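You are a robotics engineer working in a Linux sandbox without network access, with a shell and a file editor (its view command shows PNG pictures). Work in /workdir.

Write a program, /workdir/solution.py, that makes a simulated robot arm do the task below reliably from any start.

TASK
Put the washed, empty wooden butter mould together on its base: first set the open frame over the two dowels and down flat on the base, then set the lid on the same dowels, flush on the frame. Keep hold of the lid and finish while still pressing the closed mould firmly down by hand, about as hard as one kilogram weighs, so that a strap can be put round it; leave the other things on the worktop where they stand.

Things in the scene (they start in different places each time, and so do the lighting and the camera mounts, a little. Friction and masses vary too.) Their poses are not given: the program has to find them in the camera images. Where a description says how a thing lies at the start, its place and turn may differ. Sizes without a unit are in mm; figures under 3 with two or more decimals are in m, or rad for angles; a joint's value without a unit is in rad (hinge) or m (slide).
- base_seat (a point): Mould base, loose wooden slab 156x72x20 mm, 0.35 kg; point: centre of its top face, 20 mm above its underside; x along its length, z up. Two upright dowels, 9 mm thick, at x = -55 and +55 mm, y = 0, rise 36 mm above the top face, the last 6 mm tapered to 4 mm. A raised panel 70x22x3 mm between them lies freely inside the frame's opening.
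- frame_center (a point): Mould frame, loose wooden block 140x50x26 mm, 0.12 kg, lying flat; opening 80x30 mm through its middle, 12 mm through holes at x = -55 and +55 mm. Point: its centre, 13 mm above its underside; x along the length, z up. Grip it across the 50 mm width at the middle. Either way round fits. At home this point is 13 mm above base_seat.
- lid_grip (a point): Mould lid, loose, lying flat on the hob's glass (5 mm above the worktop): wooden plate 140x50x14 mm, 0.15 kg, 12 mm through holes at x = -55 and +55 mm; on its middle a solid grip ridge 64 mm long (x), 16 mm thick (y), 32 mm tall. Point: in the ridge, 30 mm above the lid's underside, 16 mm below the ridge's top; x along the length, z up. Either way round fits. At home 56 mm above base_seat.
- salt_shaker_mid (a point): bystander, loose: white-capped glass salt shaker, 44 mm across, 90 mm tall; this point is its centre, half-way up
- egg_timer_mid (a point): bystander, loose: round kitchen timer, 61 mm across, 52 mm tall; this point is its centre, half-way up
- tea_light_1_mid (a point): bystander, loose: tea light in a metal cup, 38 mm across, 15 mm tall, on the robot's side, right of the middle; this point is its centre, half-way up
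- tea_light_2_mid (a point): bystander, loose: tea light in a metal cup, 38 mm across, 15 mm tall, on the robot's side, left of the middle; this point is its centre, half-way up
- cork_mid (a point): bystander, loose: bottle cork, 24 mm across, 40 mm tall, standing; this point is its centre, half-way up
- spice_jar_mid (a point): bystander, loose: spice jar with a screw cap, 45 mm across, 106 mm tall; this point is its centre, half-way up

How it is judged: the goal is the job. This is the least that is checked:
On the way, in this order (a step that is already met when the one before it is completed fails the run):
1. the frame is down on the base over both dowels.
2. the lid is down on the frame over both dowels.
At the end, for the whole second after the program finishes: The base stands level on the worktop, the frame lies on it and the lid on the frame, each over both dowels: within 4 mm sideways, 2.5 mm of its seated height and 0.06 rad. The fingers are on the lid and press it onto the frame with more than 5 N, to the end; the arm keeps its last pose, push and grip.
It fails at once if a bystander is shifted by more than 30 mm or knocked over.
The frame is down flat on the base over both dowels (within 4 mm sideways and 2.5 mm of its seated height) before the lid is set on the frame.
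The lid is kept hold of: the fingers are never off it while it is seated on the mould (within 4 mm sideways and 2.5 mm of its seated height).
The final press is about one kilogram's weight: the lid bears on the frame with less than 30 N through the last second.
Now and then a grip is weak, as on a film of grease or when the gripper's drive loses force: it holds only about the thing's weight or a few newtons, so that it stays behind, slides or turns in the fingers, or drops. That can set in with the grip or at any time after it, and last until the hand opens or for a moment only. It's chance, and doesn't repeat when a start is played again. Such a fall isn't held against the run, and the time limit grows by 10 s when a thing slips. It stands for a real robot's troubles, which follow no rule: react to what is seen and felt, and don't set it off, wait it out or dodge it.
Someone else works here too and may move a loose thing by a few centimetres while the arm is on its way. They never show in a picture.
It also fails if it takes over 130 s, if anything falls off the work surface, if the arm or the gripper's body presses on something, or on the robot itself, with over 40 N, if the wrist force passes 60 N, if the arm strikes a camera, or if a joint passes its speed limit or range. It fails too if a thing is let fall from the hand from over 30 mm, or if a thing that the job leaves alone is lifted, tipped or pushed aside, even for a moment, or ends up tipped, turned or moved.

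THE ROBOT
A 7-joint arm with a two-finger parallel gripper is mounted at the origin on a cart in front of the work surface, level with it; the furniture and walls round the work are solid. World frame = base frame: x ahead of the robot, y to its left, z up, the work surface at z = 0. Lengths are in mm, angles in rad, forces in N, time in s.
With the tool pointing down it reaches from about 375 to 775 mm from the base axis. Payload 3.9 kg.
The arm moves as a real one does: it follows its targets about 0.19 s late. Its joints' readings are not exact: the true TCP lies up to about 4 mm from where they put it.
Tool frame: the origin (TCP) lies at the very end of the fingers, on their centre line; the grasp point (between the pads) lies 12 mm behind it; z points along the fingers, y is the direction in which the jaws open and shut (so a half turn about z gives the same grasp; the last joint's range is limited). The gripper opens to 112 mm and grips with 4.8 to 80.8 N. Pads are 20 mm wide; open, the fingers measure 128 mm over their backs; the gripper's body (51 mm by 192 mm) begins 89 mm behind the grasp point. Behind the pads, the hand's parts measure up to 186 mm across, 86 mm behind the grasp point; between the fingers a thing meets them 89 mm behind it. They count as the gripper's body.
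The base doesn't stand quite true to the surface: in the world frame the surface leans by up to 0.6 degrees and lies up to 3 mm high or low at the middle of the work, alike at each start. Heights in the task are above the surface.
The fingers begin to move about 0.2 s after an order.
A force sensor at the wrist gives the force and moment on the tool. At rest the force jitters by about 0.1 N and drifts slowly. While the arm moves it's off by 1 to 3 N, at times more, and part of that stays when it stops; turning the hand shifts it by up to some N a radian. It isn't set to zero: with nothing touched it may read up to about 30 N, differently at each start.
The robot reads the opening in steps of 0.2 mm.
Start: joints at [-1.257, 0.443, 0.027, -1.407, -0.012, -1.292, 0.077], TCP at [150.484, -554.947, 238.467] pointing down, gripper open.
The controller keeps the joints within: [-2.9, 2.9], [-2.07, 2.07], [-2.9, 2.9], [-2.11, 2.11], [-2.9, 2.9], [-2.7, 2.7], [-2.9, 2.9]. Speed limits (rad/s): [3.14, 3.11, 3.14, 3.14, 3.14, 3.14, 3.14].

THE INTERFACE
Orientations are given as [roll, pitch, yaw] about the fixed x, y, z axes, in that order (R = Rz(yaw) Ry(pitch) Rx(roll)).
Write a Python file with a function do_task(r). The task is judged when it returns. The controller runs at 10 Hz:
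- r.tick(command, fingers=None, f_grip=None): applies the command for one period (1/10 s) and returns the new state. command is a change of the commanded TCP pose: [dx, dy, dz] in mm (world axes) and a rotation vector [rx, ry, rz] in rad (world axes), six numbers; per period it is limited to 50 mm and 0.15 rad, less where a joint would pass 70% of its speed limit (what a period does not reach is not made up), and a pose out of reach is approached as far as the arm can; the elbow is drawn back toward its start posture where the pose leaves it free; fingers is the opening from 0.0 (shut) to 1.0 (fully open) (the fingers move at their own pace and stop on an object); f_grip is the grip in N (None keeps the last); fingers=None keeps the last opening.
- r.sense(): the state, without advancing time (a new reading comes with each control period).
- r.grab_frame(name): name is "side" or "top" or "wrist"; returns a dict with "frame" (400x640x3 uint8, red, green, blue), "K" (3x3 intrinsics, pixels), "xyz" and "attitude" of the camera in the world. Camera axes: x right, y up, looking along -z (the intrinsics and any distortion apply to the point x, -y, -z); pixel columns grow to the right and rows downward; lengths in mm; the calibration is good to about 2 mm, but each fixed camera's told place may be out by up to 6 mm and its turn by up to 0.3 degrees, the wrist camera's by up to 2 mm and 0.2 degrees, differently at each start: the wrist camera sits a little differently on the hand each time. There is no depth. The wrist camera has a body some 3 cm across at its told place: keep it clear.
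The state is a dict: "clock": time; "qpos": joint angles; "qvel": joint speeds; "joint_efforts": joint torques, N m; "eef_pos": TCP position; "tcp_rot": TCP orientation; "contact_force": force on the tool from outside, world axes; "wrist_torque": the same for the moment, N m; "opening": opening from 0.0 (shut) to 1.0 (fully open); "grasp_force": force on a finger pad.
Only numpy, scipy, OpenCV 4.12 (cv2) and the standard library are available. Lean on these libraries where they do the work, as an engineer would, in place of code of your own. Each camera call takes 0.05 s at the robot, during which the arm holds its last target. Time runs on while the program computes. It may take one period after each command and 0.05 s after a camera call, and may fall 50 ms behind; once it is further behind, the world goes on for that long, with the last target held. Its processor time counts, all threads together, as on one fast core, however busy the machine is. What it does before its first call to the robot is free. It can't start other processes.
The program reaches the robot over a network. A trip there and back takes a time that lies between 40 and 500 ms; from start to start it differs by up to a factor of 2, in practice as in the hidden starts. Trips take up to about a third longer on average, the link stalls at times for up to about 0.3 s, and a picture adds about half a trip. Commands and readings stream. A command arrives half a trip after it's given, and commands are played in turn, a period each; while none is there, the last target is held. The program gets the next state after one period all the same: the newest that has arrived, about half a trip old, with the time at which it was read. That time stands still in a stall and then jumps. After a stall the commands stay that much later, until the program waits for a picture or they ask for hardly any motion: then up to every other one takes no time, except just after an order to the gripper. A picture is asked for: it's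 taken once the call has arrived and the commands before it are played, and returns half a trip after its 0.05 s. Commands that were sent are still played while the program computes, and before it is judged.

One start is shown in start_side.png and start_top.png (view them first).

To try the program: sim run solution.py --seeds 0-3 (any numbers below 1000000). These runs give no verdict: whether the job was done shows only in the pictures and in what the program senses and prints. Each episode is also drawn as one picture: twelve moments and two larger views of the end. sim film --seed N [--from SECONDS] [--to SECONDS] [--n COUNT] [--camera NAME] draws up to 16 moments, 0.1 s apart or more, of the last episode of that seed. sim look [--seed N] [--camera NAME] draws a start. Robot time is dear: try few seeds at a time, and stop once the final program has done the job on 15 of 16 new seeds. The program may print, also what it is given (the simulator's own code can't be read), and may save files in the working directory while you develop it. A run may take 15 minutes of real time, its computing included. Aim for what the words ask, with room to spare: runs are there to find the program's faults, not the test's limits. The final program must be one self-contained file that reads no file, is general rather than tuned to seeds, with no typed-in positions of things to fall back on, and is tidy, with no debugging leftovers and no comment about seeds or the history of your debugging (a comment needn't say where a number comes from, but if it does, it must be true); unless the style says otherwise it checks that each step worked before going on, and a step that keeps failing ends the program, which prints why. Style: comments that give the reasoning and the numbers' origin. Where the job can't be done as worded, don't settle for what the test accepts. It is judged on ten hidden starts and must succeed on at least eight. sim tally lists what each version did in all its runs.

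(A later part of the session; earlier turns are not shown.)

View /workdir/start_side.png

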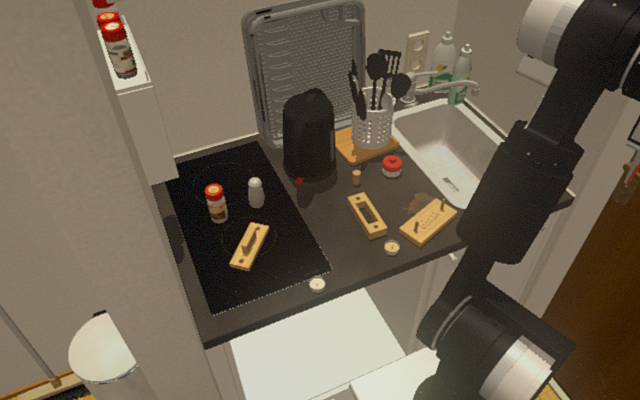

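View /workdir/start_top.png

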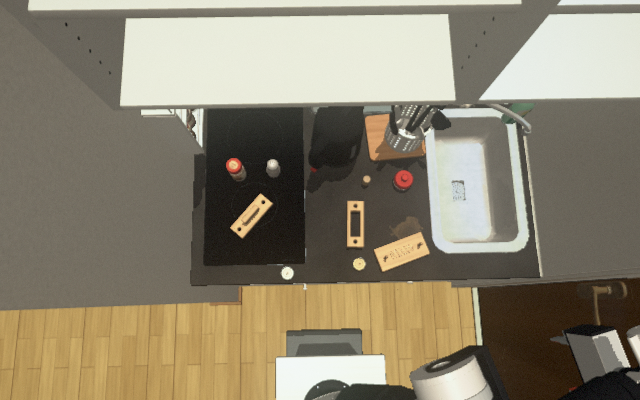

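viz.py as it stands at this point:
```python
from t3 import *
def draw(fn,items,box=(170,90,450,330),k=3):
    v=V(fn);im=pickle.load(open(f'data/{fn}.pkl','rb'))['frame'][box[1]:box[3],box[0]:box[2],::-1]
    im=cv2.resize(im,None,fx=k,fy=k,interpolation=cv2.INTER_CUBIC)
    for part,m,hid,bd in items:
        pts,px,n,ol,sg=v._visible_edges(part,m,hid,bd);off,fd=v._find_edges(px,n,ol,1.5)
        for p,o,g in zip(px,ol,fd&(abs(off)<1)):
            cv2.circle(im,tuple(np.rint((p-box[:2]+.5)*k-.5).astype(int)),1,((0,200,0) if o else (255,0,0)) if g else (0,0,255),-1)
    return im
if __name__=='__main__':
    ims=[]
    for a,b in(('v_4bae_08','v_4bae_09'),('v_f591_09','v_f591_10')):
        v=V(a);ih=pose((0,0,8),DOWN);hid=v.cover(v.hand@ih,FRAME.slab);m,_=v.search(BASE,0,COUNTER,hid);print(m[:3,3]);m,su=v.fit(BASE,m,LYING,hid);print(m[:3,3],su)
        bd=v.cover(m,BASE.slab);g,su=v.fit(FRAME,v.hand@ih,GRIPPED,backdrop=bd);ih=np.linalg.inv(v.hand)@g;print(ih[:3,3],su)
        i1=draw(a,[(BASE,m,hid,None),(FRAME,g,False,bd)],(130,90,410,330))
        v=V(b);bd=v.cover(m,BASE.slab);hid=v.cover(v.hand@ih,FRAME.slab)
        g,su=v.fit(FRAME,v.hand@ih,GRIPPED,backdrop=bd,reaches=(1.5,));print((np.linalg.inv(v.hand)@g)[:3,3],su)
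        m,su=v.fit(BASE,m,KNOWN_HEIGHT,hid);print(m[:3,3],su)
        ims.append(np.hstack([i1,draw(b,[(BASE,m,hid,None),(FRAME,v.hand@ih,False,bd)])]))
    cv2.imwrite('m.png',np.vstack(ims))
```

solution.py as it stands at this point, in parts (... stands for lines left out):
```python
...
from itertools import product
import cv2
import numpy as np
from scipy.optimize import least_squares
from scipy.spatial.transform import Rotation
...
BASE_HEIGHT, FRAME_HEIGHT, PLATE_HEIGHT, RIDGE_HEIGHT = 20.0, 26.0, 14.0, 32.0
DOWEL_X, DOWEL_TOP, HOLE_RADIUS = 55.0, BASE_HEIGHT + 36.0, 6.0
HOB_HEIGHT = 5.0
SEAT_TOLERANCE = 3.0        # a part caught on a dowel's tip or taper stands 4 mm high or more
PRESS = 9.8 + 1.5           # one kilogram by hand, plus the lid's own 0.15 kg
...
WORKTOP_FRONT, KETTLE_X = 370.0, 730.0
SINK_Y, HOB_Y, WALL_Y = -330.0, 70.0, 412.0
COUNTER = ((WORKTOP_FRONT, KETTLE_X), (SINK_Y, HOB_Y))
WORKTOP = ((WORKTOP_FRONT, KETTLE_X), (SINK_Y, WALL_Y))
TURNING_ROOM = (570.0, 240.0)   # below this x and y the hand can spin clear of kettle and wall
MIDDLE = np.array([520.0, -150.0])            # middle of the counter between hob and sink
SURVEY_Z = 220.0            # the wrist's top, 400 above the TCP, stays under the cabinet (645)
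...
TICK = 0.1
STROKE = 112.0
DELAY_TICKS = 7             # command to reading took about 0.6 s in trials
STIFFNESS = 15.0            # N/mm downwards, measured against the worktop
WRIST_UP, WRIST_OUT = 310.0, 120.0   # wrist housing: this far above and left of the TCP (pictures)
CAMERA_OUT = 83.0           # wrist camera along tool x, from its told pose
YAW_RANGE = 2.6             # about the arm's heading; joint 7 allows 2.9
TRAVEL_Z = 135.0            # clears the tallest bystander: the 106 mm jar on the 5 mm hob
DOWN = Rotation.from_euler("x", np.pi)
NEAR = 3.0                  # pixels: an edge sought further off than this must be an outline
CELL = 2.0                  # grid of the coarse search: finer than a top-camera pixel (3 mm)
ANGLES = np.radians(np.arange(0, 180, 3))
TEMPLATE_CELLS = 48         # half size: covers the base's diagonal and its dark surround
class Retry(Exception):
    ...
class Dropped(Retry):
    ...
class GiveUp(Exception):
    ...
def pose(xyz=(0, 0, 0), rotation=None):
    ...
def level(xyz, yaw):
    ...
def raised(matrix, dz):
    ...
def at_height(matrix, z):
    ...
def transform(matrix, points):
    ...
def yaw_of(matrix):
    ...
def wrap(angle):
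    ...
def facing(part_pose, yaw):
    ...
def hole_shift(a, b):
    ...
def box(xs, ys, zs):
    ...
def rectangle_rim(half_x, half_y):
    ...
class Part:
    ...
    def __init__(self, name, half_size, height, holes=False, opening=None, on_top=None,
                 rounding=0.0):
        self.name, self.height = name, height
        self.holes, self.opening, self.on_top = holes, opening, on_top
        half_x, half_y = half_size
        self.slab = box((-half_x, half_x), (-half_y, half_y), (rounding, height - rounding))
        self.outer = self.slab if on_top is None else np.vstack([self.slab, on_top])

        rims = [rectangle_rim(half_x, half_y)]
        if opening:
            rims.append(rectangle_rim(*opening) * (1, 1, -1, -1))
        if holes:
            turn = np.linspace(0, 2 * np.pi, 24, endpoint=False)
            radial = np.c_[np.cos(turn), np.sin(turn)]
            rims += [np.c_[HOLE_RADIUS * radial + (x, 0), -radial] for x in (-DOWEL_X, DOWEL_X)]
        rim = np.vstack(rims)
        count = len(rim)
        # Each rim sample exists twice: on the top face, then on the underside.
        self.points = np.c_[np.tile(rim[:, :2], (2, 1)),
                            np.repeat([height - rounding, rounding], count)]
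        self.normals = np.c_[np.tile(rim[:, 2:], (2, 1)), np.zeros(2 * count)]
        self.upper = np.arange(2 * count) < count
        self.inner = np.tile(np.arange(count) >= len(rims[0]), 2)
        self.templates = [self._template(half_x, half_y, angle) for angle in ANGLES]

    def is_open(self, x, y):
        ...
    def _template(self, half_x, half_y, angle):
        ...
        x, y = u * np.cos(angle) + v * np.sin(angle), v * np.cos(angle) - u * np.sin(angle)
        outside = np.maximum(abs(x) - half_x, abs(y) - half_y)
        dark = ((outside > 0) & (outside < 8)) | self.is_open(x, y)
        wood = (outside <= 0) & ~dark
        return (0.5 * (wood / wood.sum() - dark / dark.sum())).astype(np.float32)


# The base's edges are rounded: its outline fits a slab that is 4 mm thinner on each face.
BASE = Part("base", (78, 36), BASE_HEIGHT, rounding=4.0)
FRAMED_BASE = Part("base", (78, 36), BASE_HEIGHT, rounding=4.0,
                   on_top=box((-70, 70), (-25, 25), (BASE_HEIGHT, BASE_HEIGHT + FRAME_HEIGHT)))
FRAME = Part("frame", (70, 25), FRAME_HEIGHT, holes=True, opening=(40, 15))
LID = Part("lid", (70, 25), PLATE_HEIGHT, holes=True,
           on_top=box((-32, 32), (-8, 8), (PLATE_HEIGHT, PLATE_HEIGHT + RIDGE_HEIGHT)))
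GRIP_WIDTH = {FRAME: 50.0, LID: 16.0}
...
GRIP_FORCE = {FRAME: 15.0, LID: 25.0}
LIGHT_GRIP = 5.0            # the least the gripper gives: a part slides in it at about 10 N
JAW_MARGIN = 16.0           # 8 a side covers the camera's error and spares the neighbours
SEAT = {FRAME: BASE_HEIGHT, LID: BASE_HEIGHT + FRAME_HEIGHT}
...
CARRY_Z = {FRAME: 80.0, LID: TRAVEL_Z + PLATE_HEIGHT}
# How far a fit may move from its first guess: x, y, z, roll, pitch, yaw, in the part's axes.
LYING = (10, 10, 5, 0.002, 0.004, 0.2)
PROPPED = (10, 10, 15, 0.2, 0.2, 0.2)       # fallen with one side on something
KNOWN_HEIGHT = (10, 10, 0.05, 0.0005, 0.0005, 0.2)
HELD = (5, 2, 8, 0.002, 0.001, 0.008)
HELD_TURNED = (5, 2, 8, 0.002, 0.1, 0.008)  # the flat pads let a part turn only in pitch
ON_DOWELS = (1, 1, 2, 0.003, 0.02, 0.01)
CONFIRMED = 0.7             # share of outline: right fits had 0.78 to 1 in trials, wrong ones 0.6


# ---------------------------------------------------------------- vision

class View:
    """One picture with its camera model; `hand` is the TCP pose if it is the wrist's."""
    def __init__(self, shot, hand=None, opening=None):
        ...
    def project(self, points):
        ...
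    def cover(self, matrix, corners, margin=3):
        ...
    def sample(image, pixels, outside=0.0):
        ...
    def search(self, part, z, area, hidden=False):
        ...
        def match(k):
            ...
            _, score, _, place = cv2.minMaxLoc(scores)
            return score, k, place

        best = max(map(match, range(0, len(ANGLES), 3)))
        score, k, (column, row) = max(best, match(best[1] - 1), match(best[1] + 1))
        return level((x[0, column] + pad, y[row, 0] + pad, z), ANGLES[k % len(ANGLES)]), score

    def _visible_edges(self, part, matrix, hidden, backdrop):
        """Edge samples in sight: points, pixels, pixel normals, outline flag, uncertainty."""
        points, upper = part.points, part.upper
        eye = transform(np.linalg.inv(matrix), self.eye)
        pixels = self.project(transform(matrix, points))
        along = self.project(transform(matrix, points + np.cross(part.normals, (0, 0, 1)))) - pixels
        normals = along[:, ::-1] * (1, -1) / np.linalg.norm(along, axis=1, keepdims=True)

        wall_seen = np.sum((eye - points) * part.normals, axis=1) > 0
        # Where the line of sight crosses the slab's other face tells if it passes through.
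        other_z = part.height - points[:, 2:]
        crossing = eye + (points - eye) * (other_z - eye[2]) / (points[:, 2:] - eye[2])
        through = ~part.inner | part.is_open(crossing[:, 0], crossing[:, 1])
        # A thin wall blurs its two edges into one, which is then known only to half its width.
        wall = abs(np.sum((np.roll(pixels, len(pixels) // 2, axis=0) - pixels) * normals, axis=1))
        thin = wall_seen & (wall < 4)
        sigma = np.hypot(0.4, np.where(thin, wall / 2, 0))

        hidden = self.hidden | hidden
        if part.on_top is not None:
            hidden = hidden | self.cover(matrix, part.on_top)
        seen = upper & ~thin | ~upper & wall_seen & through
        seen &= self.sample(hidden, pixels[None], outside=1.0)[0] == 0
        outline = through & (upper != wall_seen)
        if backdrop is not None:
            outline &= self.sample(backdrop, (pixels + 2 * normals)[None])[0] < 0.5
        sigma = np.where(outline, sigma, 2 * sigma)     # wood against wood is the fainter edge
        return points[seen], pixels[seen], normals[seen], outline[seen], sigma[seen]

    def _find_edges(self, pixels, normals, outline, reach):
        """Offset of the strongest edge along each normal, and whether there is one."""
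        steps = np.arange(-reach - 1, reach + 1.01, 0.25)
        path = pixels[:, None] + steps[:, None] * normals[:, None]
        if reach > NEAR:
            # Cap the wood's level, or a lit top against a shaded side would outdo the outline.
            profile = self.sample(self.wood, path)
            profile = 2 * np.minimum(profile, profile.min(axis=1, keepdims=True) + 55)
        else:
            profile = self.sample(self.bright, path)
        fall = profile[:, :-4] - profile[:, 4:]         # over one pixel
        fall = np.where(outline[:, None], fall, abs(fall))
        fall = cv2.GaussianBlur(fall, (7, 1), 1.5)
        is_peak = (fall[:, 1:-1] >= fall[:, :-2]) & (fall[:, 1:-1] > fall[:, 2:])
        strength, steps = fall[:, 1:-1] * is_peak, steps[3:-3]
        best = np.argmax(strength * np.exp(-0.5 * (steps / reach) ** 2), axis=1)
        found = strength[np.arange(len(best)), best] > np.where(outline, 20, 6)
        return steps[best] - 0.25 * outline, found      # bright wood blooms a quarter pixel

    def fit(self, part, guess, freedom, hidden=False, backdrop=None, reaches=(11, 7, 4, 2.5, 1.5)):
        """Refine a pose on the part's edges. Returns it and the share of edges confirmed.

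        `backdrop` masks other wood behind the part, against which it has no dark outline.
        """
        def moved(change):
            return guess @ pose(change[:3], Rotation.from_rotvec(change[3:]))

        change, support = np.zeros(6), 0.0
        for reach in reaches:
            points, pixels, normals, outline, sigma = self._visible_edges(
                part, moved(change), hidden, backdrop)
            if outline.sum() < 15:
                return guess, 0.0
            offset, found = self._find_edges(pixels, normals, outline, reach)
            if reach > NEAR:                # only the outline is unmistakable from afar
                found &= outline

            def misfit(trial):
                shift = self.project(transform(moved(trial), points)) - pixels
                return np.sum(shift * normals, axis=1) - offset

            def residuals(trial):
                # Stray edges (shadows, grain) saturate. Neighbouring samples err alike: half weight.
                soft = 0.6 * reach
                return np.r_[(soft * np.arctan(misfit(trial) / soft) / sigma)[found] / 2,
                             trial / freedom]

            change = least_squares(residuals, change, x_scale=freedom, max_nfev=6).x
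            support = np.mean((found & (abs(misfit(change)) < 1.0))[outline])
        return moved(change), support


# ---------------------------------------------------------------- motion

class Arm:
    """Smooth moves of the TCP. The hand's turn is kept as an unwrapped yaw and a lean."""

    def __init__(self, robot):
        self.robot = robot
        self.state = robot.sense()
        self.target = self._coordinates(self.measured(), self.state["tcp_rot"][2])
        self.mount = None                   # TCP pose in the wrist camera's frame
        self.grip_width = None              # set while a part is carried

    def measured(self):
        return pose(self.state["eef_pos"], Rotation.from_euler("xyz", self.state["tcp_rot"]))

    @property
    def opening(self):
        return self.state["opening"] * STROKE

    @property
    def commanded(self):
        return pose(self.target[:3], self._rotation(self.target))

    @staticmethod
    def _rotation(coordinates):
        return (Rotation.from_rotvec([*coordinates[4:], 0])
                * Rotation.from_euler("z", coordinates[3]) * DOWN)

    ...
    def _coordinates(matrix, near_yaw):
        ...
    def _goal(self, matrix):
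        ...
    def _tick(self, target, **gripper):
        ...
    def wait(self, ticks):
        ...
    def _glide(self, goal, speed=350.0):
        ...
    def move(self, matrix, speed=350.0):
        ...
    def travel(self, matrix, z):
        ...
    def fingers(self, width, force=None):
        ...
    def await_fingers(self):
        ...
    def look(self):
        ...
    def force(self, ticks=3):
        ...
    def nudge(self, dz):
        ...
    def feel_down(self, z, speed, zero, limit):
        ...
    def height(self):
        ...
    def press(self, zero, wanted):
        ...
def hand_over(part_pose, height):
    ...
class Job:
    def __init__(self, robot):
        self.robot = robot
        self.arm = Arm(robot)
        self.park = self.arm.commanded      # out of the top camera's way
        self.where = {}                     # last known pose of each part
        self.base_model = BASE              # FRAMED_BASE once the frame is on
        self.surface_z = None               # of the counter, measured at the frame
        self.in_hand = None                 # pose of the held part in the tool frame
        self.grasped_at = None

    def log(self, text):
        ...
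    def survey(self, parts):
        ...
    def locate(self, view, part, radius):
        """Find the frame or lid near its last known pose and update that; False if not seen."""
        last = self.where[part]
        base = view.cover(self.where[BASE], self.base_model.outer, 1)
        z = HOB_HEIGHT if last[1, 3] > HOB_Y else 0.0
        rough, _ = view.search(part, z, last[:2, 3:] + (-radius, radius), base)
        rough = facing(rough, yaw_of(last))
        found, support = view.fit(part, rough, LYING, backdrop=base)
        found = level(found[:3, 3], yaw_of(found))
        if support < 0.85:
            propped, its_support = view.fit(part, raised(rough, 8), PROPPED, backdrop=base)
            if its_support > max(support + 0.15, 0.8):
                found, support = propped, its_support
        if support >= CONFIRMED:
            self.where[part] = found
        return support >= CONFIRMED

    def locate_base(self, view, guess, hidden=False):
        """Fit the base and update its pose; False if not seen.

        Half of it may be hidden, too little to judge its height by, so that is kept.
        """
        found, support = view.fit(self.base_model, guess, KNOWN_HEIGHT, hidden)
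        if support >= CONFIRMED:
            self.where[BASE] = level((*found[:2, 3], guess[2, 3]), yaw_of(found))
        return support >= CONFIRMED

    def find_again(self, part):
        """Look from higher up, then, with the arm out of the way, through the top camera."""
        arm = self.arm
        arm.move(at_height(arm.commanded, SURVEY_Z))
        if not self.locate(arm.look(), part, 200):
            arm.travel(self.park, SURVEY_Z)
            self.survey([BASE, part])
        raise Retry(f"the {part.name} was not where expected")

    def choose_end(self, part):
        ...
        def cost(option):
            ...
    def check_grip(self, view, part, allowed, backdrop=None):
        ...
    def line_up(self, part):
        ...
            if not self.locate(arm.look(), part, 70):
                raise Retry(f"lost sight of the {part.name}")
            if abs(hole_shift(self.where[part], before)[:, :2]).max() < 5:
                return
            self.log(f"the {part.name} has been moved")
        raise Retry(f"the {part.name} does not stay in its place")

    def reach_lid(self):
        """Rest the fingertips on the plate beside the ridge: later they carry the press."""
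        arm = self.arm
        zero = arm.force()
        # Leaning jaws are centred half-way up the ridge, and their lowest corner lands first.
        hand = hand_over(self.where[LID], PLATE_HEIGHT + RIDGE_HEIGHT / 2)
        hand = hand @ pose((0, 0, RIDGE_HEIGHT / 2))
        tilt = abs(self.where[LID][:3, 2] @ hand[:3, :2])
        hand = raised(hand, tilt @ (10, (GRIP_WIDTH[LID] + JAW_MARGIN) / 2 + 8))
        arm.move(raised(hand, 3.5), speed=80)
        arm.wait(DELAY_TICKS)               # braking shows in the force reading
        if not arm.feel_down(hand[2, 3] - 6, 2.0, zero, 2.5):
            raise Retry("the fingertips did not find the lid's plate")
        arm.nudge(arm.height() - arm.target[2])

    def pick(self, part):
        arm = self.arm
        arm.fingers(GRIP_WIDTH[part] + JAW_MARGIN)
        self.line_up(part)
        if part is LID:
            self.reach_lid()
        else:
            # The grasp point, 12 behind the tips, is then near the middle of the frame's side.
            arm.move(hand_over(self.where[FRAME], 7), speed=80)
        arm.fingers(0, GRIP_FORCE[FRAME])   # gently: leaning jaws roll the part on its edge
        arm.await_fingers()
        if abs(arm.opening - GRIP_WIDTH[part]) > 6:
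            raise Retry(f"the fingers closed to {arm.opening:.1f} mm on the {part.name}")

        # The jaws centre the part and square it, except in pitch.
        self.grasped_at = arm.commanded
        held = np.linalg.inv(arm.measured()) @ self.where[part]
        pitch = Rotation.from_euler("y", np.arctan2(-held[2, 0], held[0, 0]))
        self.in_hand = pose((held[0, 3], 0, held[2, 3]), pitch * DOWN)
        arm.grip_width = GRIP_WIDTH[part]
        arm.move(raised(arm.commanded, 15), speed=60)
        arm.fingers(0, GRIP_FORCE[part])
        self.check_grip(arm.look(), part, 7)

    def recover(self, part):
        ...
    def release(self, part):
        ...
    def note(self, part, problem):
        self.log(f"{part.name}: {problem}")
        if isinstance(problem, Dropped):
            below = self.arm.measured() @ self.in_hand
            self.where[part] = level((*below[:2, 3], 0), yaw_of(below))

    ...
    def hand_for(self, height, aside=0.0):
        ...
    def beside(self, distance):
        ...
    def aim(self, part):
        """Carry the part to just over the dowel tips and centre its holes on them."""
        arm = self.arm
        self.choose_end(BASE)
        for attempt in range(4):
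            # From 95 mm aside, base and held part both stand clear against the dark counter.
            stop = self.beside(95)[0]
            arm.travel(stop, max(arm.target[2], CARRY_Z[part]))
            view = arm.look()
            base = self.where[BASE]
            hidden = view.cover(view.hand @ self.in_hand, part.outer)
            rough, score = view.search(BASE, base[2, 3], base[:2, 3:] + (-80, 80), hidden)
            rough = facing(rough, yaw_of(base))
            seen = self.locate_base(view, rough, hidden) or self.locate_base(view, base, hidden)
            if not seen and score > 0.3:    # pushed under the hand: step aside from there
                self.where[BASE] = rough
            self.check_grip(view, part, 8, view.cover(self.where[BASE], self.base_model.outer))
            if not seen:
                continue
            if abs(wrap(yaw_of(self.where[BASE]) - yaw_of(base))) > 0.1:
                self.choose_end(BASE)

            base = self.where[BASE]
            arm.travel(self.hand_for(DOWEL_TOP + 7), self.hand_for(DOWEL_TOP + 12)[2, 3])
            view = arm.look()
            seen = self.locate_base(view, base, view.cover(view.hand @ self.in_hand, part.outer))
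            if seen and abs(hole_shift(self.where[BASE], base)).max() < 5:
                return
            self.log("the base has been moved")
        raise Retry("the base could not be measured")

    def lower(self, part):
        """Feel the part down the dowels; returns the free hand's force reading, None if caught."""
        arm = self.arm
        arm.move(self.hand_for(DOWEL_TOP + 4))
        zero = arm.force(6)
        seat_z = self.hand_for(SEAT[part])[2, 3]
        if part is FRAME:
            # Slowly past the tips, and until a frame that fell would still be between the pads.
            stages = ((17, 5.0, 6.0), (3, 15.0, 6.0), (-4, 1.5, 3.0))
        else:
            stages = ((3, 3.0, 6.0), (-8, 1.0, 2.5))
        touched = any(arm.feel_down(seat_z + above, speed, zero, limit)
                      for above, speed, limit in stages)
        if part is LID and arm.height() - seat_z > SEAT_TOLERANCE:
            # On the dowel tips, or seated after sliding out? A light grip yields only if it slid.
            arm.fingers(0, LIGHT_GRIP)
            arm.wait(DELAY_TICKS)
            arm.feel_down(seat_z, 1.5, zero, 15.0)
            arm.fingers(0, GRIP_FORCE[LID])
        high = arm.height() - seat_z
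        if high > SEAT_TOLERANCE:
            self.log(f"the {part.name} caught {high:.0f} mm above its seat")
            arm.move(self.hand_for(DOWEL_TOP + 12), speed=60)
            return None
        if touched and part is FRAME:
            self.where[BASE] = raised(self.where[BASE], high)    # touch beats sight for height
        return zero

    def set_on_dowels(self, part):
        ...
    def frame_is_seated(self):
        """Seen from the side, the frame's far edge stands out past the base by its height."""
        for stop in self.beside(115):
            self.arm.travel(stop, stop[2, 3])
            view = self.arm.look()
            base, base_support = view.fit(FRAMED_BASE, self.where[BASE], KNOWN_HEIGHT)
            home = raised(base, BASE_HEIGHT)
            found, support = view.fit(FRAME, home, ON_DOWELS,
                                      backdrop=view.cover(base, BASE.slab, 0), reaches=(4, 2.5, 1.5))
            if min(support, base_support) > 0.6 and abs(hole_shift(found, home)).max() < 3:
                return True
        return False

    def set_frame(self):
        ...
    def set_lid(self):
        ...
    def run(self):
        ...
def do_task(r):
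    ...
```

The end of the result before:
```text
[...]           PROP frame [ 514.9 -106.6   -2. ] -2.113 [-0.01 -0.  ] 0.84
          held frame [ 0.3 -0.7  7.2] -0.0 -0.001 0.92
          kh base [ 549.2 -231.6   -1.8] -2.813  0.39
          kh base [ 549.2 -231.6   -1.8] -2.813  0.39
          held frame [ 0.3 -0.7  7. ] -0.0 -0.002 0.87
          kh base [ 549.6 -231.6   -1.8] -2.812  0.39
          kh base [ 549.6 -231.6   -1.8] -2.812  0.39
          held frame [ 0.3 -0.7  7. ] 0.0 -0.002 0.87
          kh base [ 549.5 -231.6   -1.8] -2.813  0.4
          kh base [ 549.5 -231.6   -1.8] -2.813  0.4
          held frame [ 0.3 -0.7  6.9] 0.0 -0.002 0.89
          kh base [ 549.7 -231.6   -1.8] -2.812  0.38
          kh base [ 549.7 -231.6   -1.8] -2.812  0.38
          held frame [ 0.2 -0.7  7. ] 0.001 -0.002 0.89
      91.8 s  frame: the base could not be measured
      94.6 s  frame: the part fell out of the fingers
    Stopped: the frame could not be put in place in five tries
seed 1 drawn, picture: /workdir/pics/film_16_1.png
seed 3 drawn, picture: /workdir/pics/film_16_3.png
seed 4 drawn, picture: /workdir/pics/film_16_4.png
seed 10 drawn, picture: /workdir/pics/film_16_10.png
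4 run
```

```bash
cd /workdir; cat > t5.py <<'E'
from viz import *
ims=[]
for fn,b in(('v_73b7_04',level((591.8,-121.4,-1.5),.005)),('v_efe4_04',level((610,-88.8,1),-.973)),('v_5195_07',level((550.8,-232.5,-1.8),-2.757))):
    v=V(fn);hid=v.cover(v.hand@pose((0,-1,7),DOWN),FRAME.slab)
    r,sc=v.search(BASE,b[2,3],b[:2,3:]+(-80,80),hid);m,su=v.fit(BASE,r,KNOWN_HEIGHT,hid);print(r[:3,3],yaw_of(r),sc,m[:3,3],yaw_of(m),su)
    u=int(v.project(b[:3,3])[0]);ims.append(draw(fn,[(BASE,m,hid,None)],(u-100,90,u+100,330)))
cv2.imwrite('m.png',np.hstack(ims))
E
python3 t5.py
```

View /workdir/m.png

```text
[ 591.8 -125.4   -1.5] 0.0 0.6262845396995544 [ 591.8  -121.42   -1.48] 0.005336342445045586 0.6482758620689655
[610.  -90.8   1. ] 2.1467549799530254 0.5505265593528748 [610.05 -88.75   1.01] 2.167499041369304 0.647887323943662
[ 546.8 -230.5   -1.8] 0.3141592653589793 0.5954954624176025 [ 550.88 -232.66   -1.8 ] 0.3829999593474713 0.26143790849673204
```

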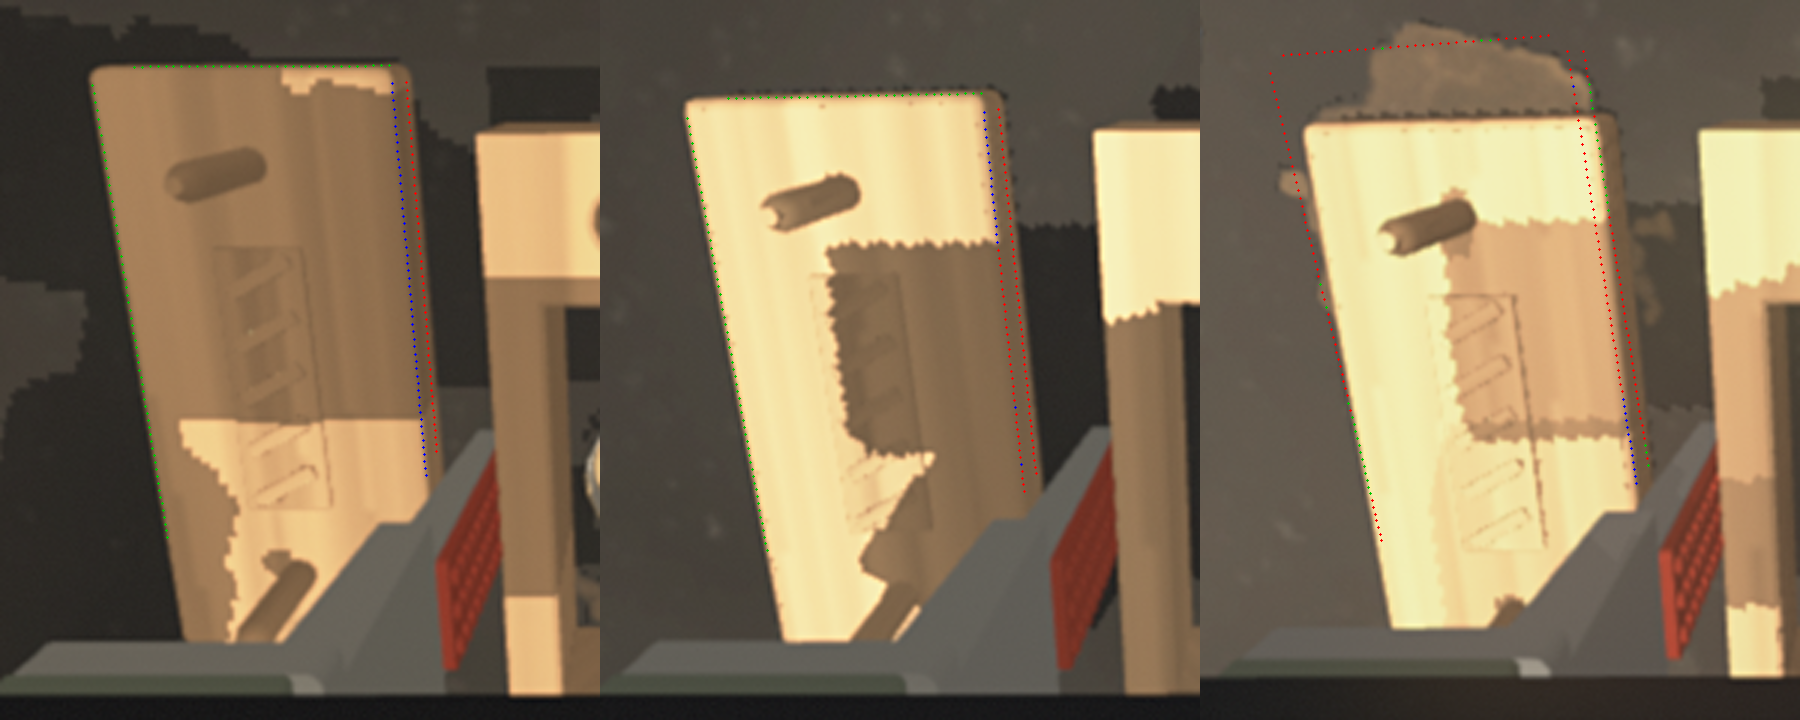

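```bash
cd /workdir; python3 - <<'E'
s=open('solution.py').read()
def rep(a,b):
    global s
    assert s.count(a)==1,a
    s=s.replace(a,b)
a=s.index("    def _visible_edges");b=s.index("# ---------------------------------------------------------------- motion")
s=s[:a]+'''    def _visible_edges(self, part, matrix, hidden, backdrop):
        """Edge samples in sight: indices, pixels, pixel normals, outline flag, uncertainty."""
        points, upper = part.points, part.upper
        eye = transform(np.linalg.inv(matrix), self.eye)
        pixels = self.project(transform(matrix, points))
        along = self.project(transform(matrix, points + np.cross(part.normals, (0, 0, 1)))) - pixels
        normals = along[:, ::-1] * (1, -1) / np.linalg.norm(along, axis=1, keepdims=True)

        wall_seen = np.sum((eye - points) * part.normals, axis=1) > 0
        # Where the line of sight crosses the slab's other face tells if it passes through.
        other_z = part.height - points[:, 2:]
        crossing = eye + (points - eye) * (other_z - eye[2]) / (points[:, 2:] - eye[2])
        through = ~part.inner | part.is_open(crossing[:, 0], crossing[:, 1])
        # A thin wall blurs its two edges into one, which is then known only to half its width.
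        wall = abs(np.sum((np.roll(pixels, len(pixels) // 2, axis=0) - pixels) * normals, axis=1))
        thin = wall_seen & (wall < 4)

        hidden = self.hidden | hidden
        if part.on_top is not None:
            hidden = hidden | self.cover(matrix, part.on_top)
        seen = upper & ~thin | ~upper & wall_seen & through
        seen &= self.sample(hidden, pixels[None], outside=1.0)[0] == 0
        outline = through & (upper != wall_seen)
        if backdrop is not None:
            outline &= self.sample(backdrop, (pixels + 2 * normals)[None])[0] < 0.5
        # The top face against the dark is sharp; dim walls and wood against wood are less so.
        sigma = np.hypot(np.where(outline & upper, 0.4, 0.8), np.where(thin, wall / 2, 0))
        return np.flatnonzero(seen), pixels[seen], normals[seen], outline[seen], sigma[seen]

    def _find_edges(self, pixels, normals, outline, upper, reach):
        """Offset of the strongest edge along each normal, and whether there is one."""
        steps = np.arange(-reach - 1, reach + 1.01, 0.25)
        path = pixels[:, None] + steps[:, None] * normals[:, None]
        if reach > NEAR:
            # At a wall's foot, cap the level: a lit top against the wall would outdo the outline.
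            profile = self.sample(self.wood, path)
            cap = profile.min(axis=1) + np.where(upper, 255, 55)
            profile = 2 * np.minimum(profile, cap[:, None])
        else:
            profile = self.sample(self.bright, path)
        fall = profile[:, :-4] - profile[:, 4:]         # over one pixel
        fall = np.where(outline[:, None], fall, abs(fall))
        fall = cv2.GaussianBlur(fall, (7, 1), 1.5)
        is_peak = (fall[:, 1:-1] >= fall[:, :-2]) & (fall[:, 1:-1] > fall[:, 2:])
        strength, steps = fall[:, 1:-1] * is_peak, steps[3:-3]
        best = np.argmax(strength * np.exp(-0.5 * (steps / reach) ** 2), axis=1)
        found = strength[np.arange(len(best)), best] > np.where(outline, 15, 6)
        return steps[best] - 0.25 * outline, found      # bright wood blooms a quarter pixel

    def fit(self, part, guess, freedom, hidden=False, backdrop=None, reaches=(11, 7, 4, 2.5, 2)):
        """Refine a pose on the part's edges. Returns it and the share of outline confirmed.

        That share is the lesser of the sides' and the ends', so a pose that has slid along
        the part does not pass. `backdrop` masks wood behind it, which leaves no dark outline.
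        """
        def moved(change):
            return guess @ pose(change[:3], Rotation.from_rotvec(change[3:]))

        def misfit(change):
            shift = self.project(transform(moved(change), part.points[seen])) - pixels
            return np.sum(shift * normals, axis=1) - offset

        def residuals(change):
            # Stray edges (shadows, grain) saturate. Neighbouring samples err alike: half weight.
            soft = 0.6 * reach
            return np.r_[(soft * np.arctan(misfit(change) / soft) / sigma)[found] / 2,
                         change / freedom]

        best = np.zeros(6)
        for reach in reaches:
            seen, pixels, normals, outline, sigma = self._visible_edges(
                part, moved(best), hidden, backdrop)
            if outline.sum() < 15:
                return guess, 0.0
            offset, found = self._find_edges(pixels, normals, outline, part.upper[seen], reach)
            if reach > NEAR:
                found &= outline
            best = least_squares(residuals, best, x_scale=freedom, max_nfev=6).x

        confirmed = found & (abs(misfit(best)) < 2.5 * sigma)
        at_end = abs(part.normals[seen, 0]) > 0.7
        return moved(best), min(confirmed[group].mean()
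                                for group in (outline & at_end, outline & ~at_end)
                                if group.sum() >= 8)

    def find(self, part, last, radius, freedom, hidden=False, backdrop=None):
        """The best fit within radius of the last known pose, and its share of outline."""
        def guesses():
            yield last
            unseen = hidden if backdrop is None else hidden | backdrop
            rough, _ = self.search(part, last[2, 3], last[:2, 3:] + (-radius, radius), unseen)
            # With one end hidden, the stain on the counter can draw the search along the part.
            for shift in (0, -15, 15, -30, 30):
                yield facing(rough, yaw_of(last)) @ pose((shift, 0, 0))

        fits = []
        for guess in guesses():
            fits.append(self.fit(part, guess, freedom, hidden, backdrop))
            if fits[-1][1] > SURE:
                break
        return max(fits, key=lambda fit: fit[1])


'''+s[b:]
rep("CONFIRMED = 0.7             # share of outline: right fits had 0.78 to 1 in trials, wrong ones 0.6","CONFIRMED, SURE = 0.65, 0.85    # shares of the outline: enough to act on, and to stop looking")
a=s.index("        last = self.where[part]\n        base = view.cover");b=s.index("    def find_again")
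s=s[:a]+'''        last = self.where[part]
        last = level((*last[:2, 3], HOB_HEIGHT if last[1, 3] > HOB_Y else 0.0), yaw_of(last))
        base = view.cover(self.where[BASE], self.base_model.outer, 1)
        found, support = view.find(part, last, radius, LYING, backdrop=base)
        found = level(found[:3, 3], yaw_of(found))
        if support < SURE:
            propped, its_support = view.find(part, raised(found, 8), 20, PROPPED, backdrop=base)
            if its_support > max(support + 0.2, SURE):
                found, support = propped, its_support
        if support >= CONFIRMED:
            self.where[part] = found
        return support >= CONFIRMED

    def locate_base(self, view, held):
        """Find the base past the held part and update its pose; False if not seen.

        Half of it may be hidden, too little to judge its height by, so that is kept.
        """
        last = self.where[BASE]
        hidden = view.cover(view.hand @ self.in_hand, held.outer)
        found, support = view.find(self.base_model, last, 80, KNOWN_HEIGHT, hidden)
        if support >= CONFIRMED:
            self.where[BASE] = level((*found[:2, 3], last[2, 3]), yaw_of(found))
        return support >= CONFIRMED

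'''+s[b:]
a=s.index("        for attempt in range(4):\n            # From 95");b=s.index("    def lower(self")
s=s[:a]+'''        side, z = 0, CARRY_Z[part]
        for _ in range(4):
            # From 95 mm aside, base and held part both stand clear against the dark counter.
            stop = self.beside(95)[side]
            arm.travel(stop, z)
            z = stop[2, 3]
            view, before = arm.look(), self.where[BASE]
            seen = self.locate_base(view, part)
            self.check_grip(view, part, 8, view.cover(self.where[BASE], self.base_model.outer))
            if not seen:                    # it may have been pushed under the hand
                side = 1 - side
                continue
            if abs(wrap(yaw_of(self.where[BASE]) - yaw_of(before))) > 0.1:
                self.choose_end(BASE)

            before = self.where[BASE]
            arm.travel(self.hand_for(DOWEL_TOP + 7), z)
            if (self.locate_base(arm.look(), part)
                    and abs(hole_shift(self.where[BASE], before)).max() < 5):
                return
            self.log("the base has been moved")
        raise Retry("the base could not be measured")

'''+s[b:]
rep('''        else:
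            # The grasp point, 12 behind the tips, is then near the middle of the frame's side.
            arm.move(hand_over(self.where[FRAME], 7), speed=80)
''','''        else:
            self.reach_frame()
''')
rep('''    def reach_lid(self):''','''    def reach_frame(self):
        """Tips 7 mm above the counter: the pads then cover most of the frame's sides."""
        arm = self.arm
        hand = hand_over(self.where[FRAME], 7)
        if not self.frame_fell:
            arm.move(hand, speed=80)
            return
        # It may now lie against the base or a tea light: feel the way, and grip above them.
        arm.move(hand_over(self.where[FRAME], FRAME_HEIGHT), speed=40)
        if arm.feel_down(hand[2, 3], 3.5, arm.force(DELAY_TICKS), 3.0):
            arm.nudge(arm.height() - arm.target[2] + 1.5)

    def reach_lid(self):''')
rep("        self.grasped_at = None\n","        self.grasped_at = None\n        self.frame_fell = False\n")
rep("            below = self.arm.measured() @ self.in_hand\n","            self.frame_fell |= part is FRAME\n            below = self.arm.measured() @ self.in_hand\n")
rep("rounding=0.0):","rounding=0.0):")
rep("np.repeat([height - rounding, rounding], count)]","np.repeat([height - rounding, rounding / 2], count)]")
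rep("(rounding, height - rounding))","(rounding / 2, height - rounding))")
rep("# The base's edges are rounded: its outline fits a slab that is 4 mm thinner on each face.","# The base's edges are rounded: its outline fits a slab cut by 4 mm on top and 2 mm below.")
rep("reaches=(4, 2.5, 1.5))","reaches=(4, 2.5, 2))")
open('solution.py','w').write(s)
v=open('viz.py').read()
v=v.replace("pts,px,n,ol,sg=v._visible_edges(part,m,hid,bd);off,fd=v._find_edges(px,n,ol,1.5)","pts,px,n,ol,sg=v._visible_edges(part,m,hid,bd);off,fd=v._find_edges(px,n,ol,part.upper[pts],2)").replace("abs(off)<1)","abs(off)<2.5*sg)")
open('viz.py','w').write(v)
E
cat > t5.py <<'E'
from viz import *
import time
ims=[];rng=np.random.default_rng(0)
for fn,b,P,H in(('v_73b7_04',level((591.8,-121.4,-1.5),.005),BASE,FRAME),('v_efe4_04',level((610,-88.8,1),-.973),BASE,FRAME),('v_5195_07',level((550.8,-232.5,-1.8),-2.757),BASE,FRAME),('v_f591_04',level((589,-80,0),.705),BASE,FRAME),('v_f591_05',level((589,-80,0),.705),BASE,FRAME),('v_f591_10',level((589,-80,.9),.705),FRAMED_BASE,LID),('v_f591_11',level((589,-80,.9),.705),FRAMED_BASE,LID),
  ('v_5195_01',level((511,-103,0),-2.119),FRAME,None),('v_5195_02',level((511,-103,0),-2.119),FRAME,None),('v_f591_01',level((472,-183,0),-.77),FRAME,None),('v_f591_07',level((615,252,5),1.55),LID,None)):
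    v=V(fn);hid=v.cover(v.hand@pose((0,-1.5,7 if H is FRAME else 14),DOWN),H.outer) if H else False
    fr=KNOWN_HEIGHT if H else LYING
    m,su=v.find(P,b,80,fr,hid);print(fn,m[:3,3],round(yaw_of(m),3),round(su,2));o=[];t=time.process_time()
    for k in range(12):
        g=level(m[:3,3]*(1,1,0)+(*rng.uniform(-35,35,2),b[2,3]),yaw_of(m)+rng.uniform(-.3,.3));m2,s2=v.find(P,g,80,fr,hid);o.append(f'{abs(hole_shift(m2,m)).max():.1f}/{s2:.2f}')
    print('   ',*o,round((time.process_time()-t)/12,2))
    u=int(v.project(b[:3,3])[0]);ims.append(draw(fn,[(P,m,hid,None)],(u-100,90,u+100,330),2))
cv2.imwrite('m.png',np.vstack([np.hstack(ims[:4]),np.hstack(ims[5:9])]))
E
python3 t5.py
```

View /workdir/m.png

```text
v_73b7_04 [ 591.81 -121.38   -1.49] 0.007 1.0
    0.0/1.00 0.0/1.00 0.0/1.00 0.0/1.00 0.0/1.00 0.0/1.00 0.0/1.00 0.0/1.00 0.0/1.00 0.0/1.00 0.0/1.00 0.0/1.00 0.23
v_efe4_04 [610.   -88.71   1.01] -0.972 1.0
    0.0/1.00 0.0/1.00 0.0/1.00 0.0/1.00 0.0/1.00 0.0/1.00 0.0/1.00 0.0/1.00 0.0/1.00 0.0/1.00 0.0/1.00 0.0/1.00 0.22
v_5195_07 [ 568.12 -225.26   -1.8 ] -2.812 0.84
    0.0/0.84 0.0/0.84 0.0/0.84 0.0/0.84 0.0/0.84 0.0/0.84 0.0/0.84 0.0/0.84 0.0/0.84 0.0/0.84 0.0/0.84 0.0/0.84 0.4
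v_f591_04 [589.81 -79.98   0.  ] 0.705 1.0
    0.0/1.00 0.0/1.00 0.0/1.00 0.0/1.00 0.0/1.00 0.0/1.00 0.0/1.00 0.0/1.00 0.0/1.00 0.0/1.00 0.0/1.00 0.0/1.00 0.19
v_f591_05 [588.54 -80.25  -0.  ] 0.706 1.0
    136.6/0.11 0.3/1.00 0.2/1.00 0.3/1.00 0.2/1.00 0.2/1.00 136.7/0.11 0.2/1.00 0.2/1.00 0.2/1.00 0.2/1.00 0.3/1.00 0.25
v_f591_10 [589.46 -79.23   0.9 ] 0.706 1.0
    0.0/1.00 0.0/1.00 0.0/1.00 0.0/1.00 0.0/1.00 0.0/1.00 0.0/1.00 0.0/1.00 0.0/1.00 0.0/1.00 0.0/1.00 0.0/1.00 0.21
v_f591_11 [588.28 -79.95   0.9 ] 0.705 1.0
    0.0/1.00 119.7/0.51 32.2/1.00 0.0/1.00 0.0/1.00 0.0/1.00 13.8/1.00 0.0/1.00 118.6/0.51 120.2/0.51 116.9/0.51 0.0/1.00 0.2
v_5195_01 [ 511.68 -103.46   -1.4 ] -2.119 0.92
    0.0/0.92 0.0/0.92 0.0/0.92 0.0/0.92 0.1/0.92 0.0/0.92 0.1/0.92 0.0/0.92 0.0/0.92 0.0/0.92 0.0/0.92 0.0/0.92 0.23
v_5195_02 [ 511.71 -103.66   -2.03] -2.119 0.63
    0.0/0.63 0.0/0.63 0.0/0.63 0.0/0.63 0.0/0.63 0.0/0.63 0.0/0.63 0.0/0.63 0.0/0.63 0.0/0.63 0.0/0.63 0.0/0.63 0.43
v_f591_01 [ 472.33 -183.65   -0.02] -0.772 0.84
    0.0/0.84 0.0/0.84 0.0/0.84 0.0/0.84 0.0/0.84 0.0/0.84 0.0/0.84 0.0/0.84 0.0/0.84 0.0/0.84 0.0/0.84 0.0/0.84 0.43
v_f591_07 [615.37 252.1    6.92] 1.553 0.98
    0.0/0.97 0.0/0.97 0.0/0.97 0.0/0.97 0.0/0.97 0.0/1.00 0.0/0.98 0.0/0.97 0.0/0.97 0.0/0.97 0.0/0.97 0.0/0.97 0.22
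```

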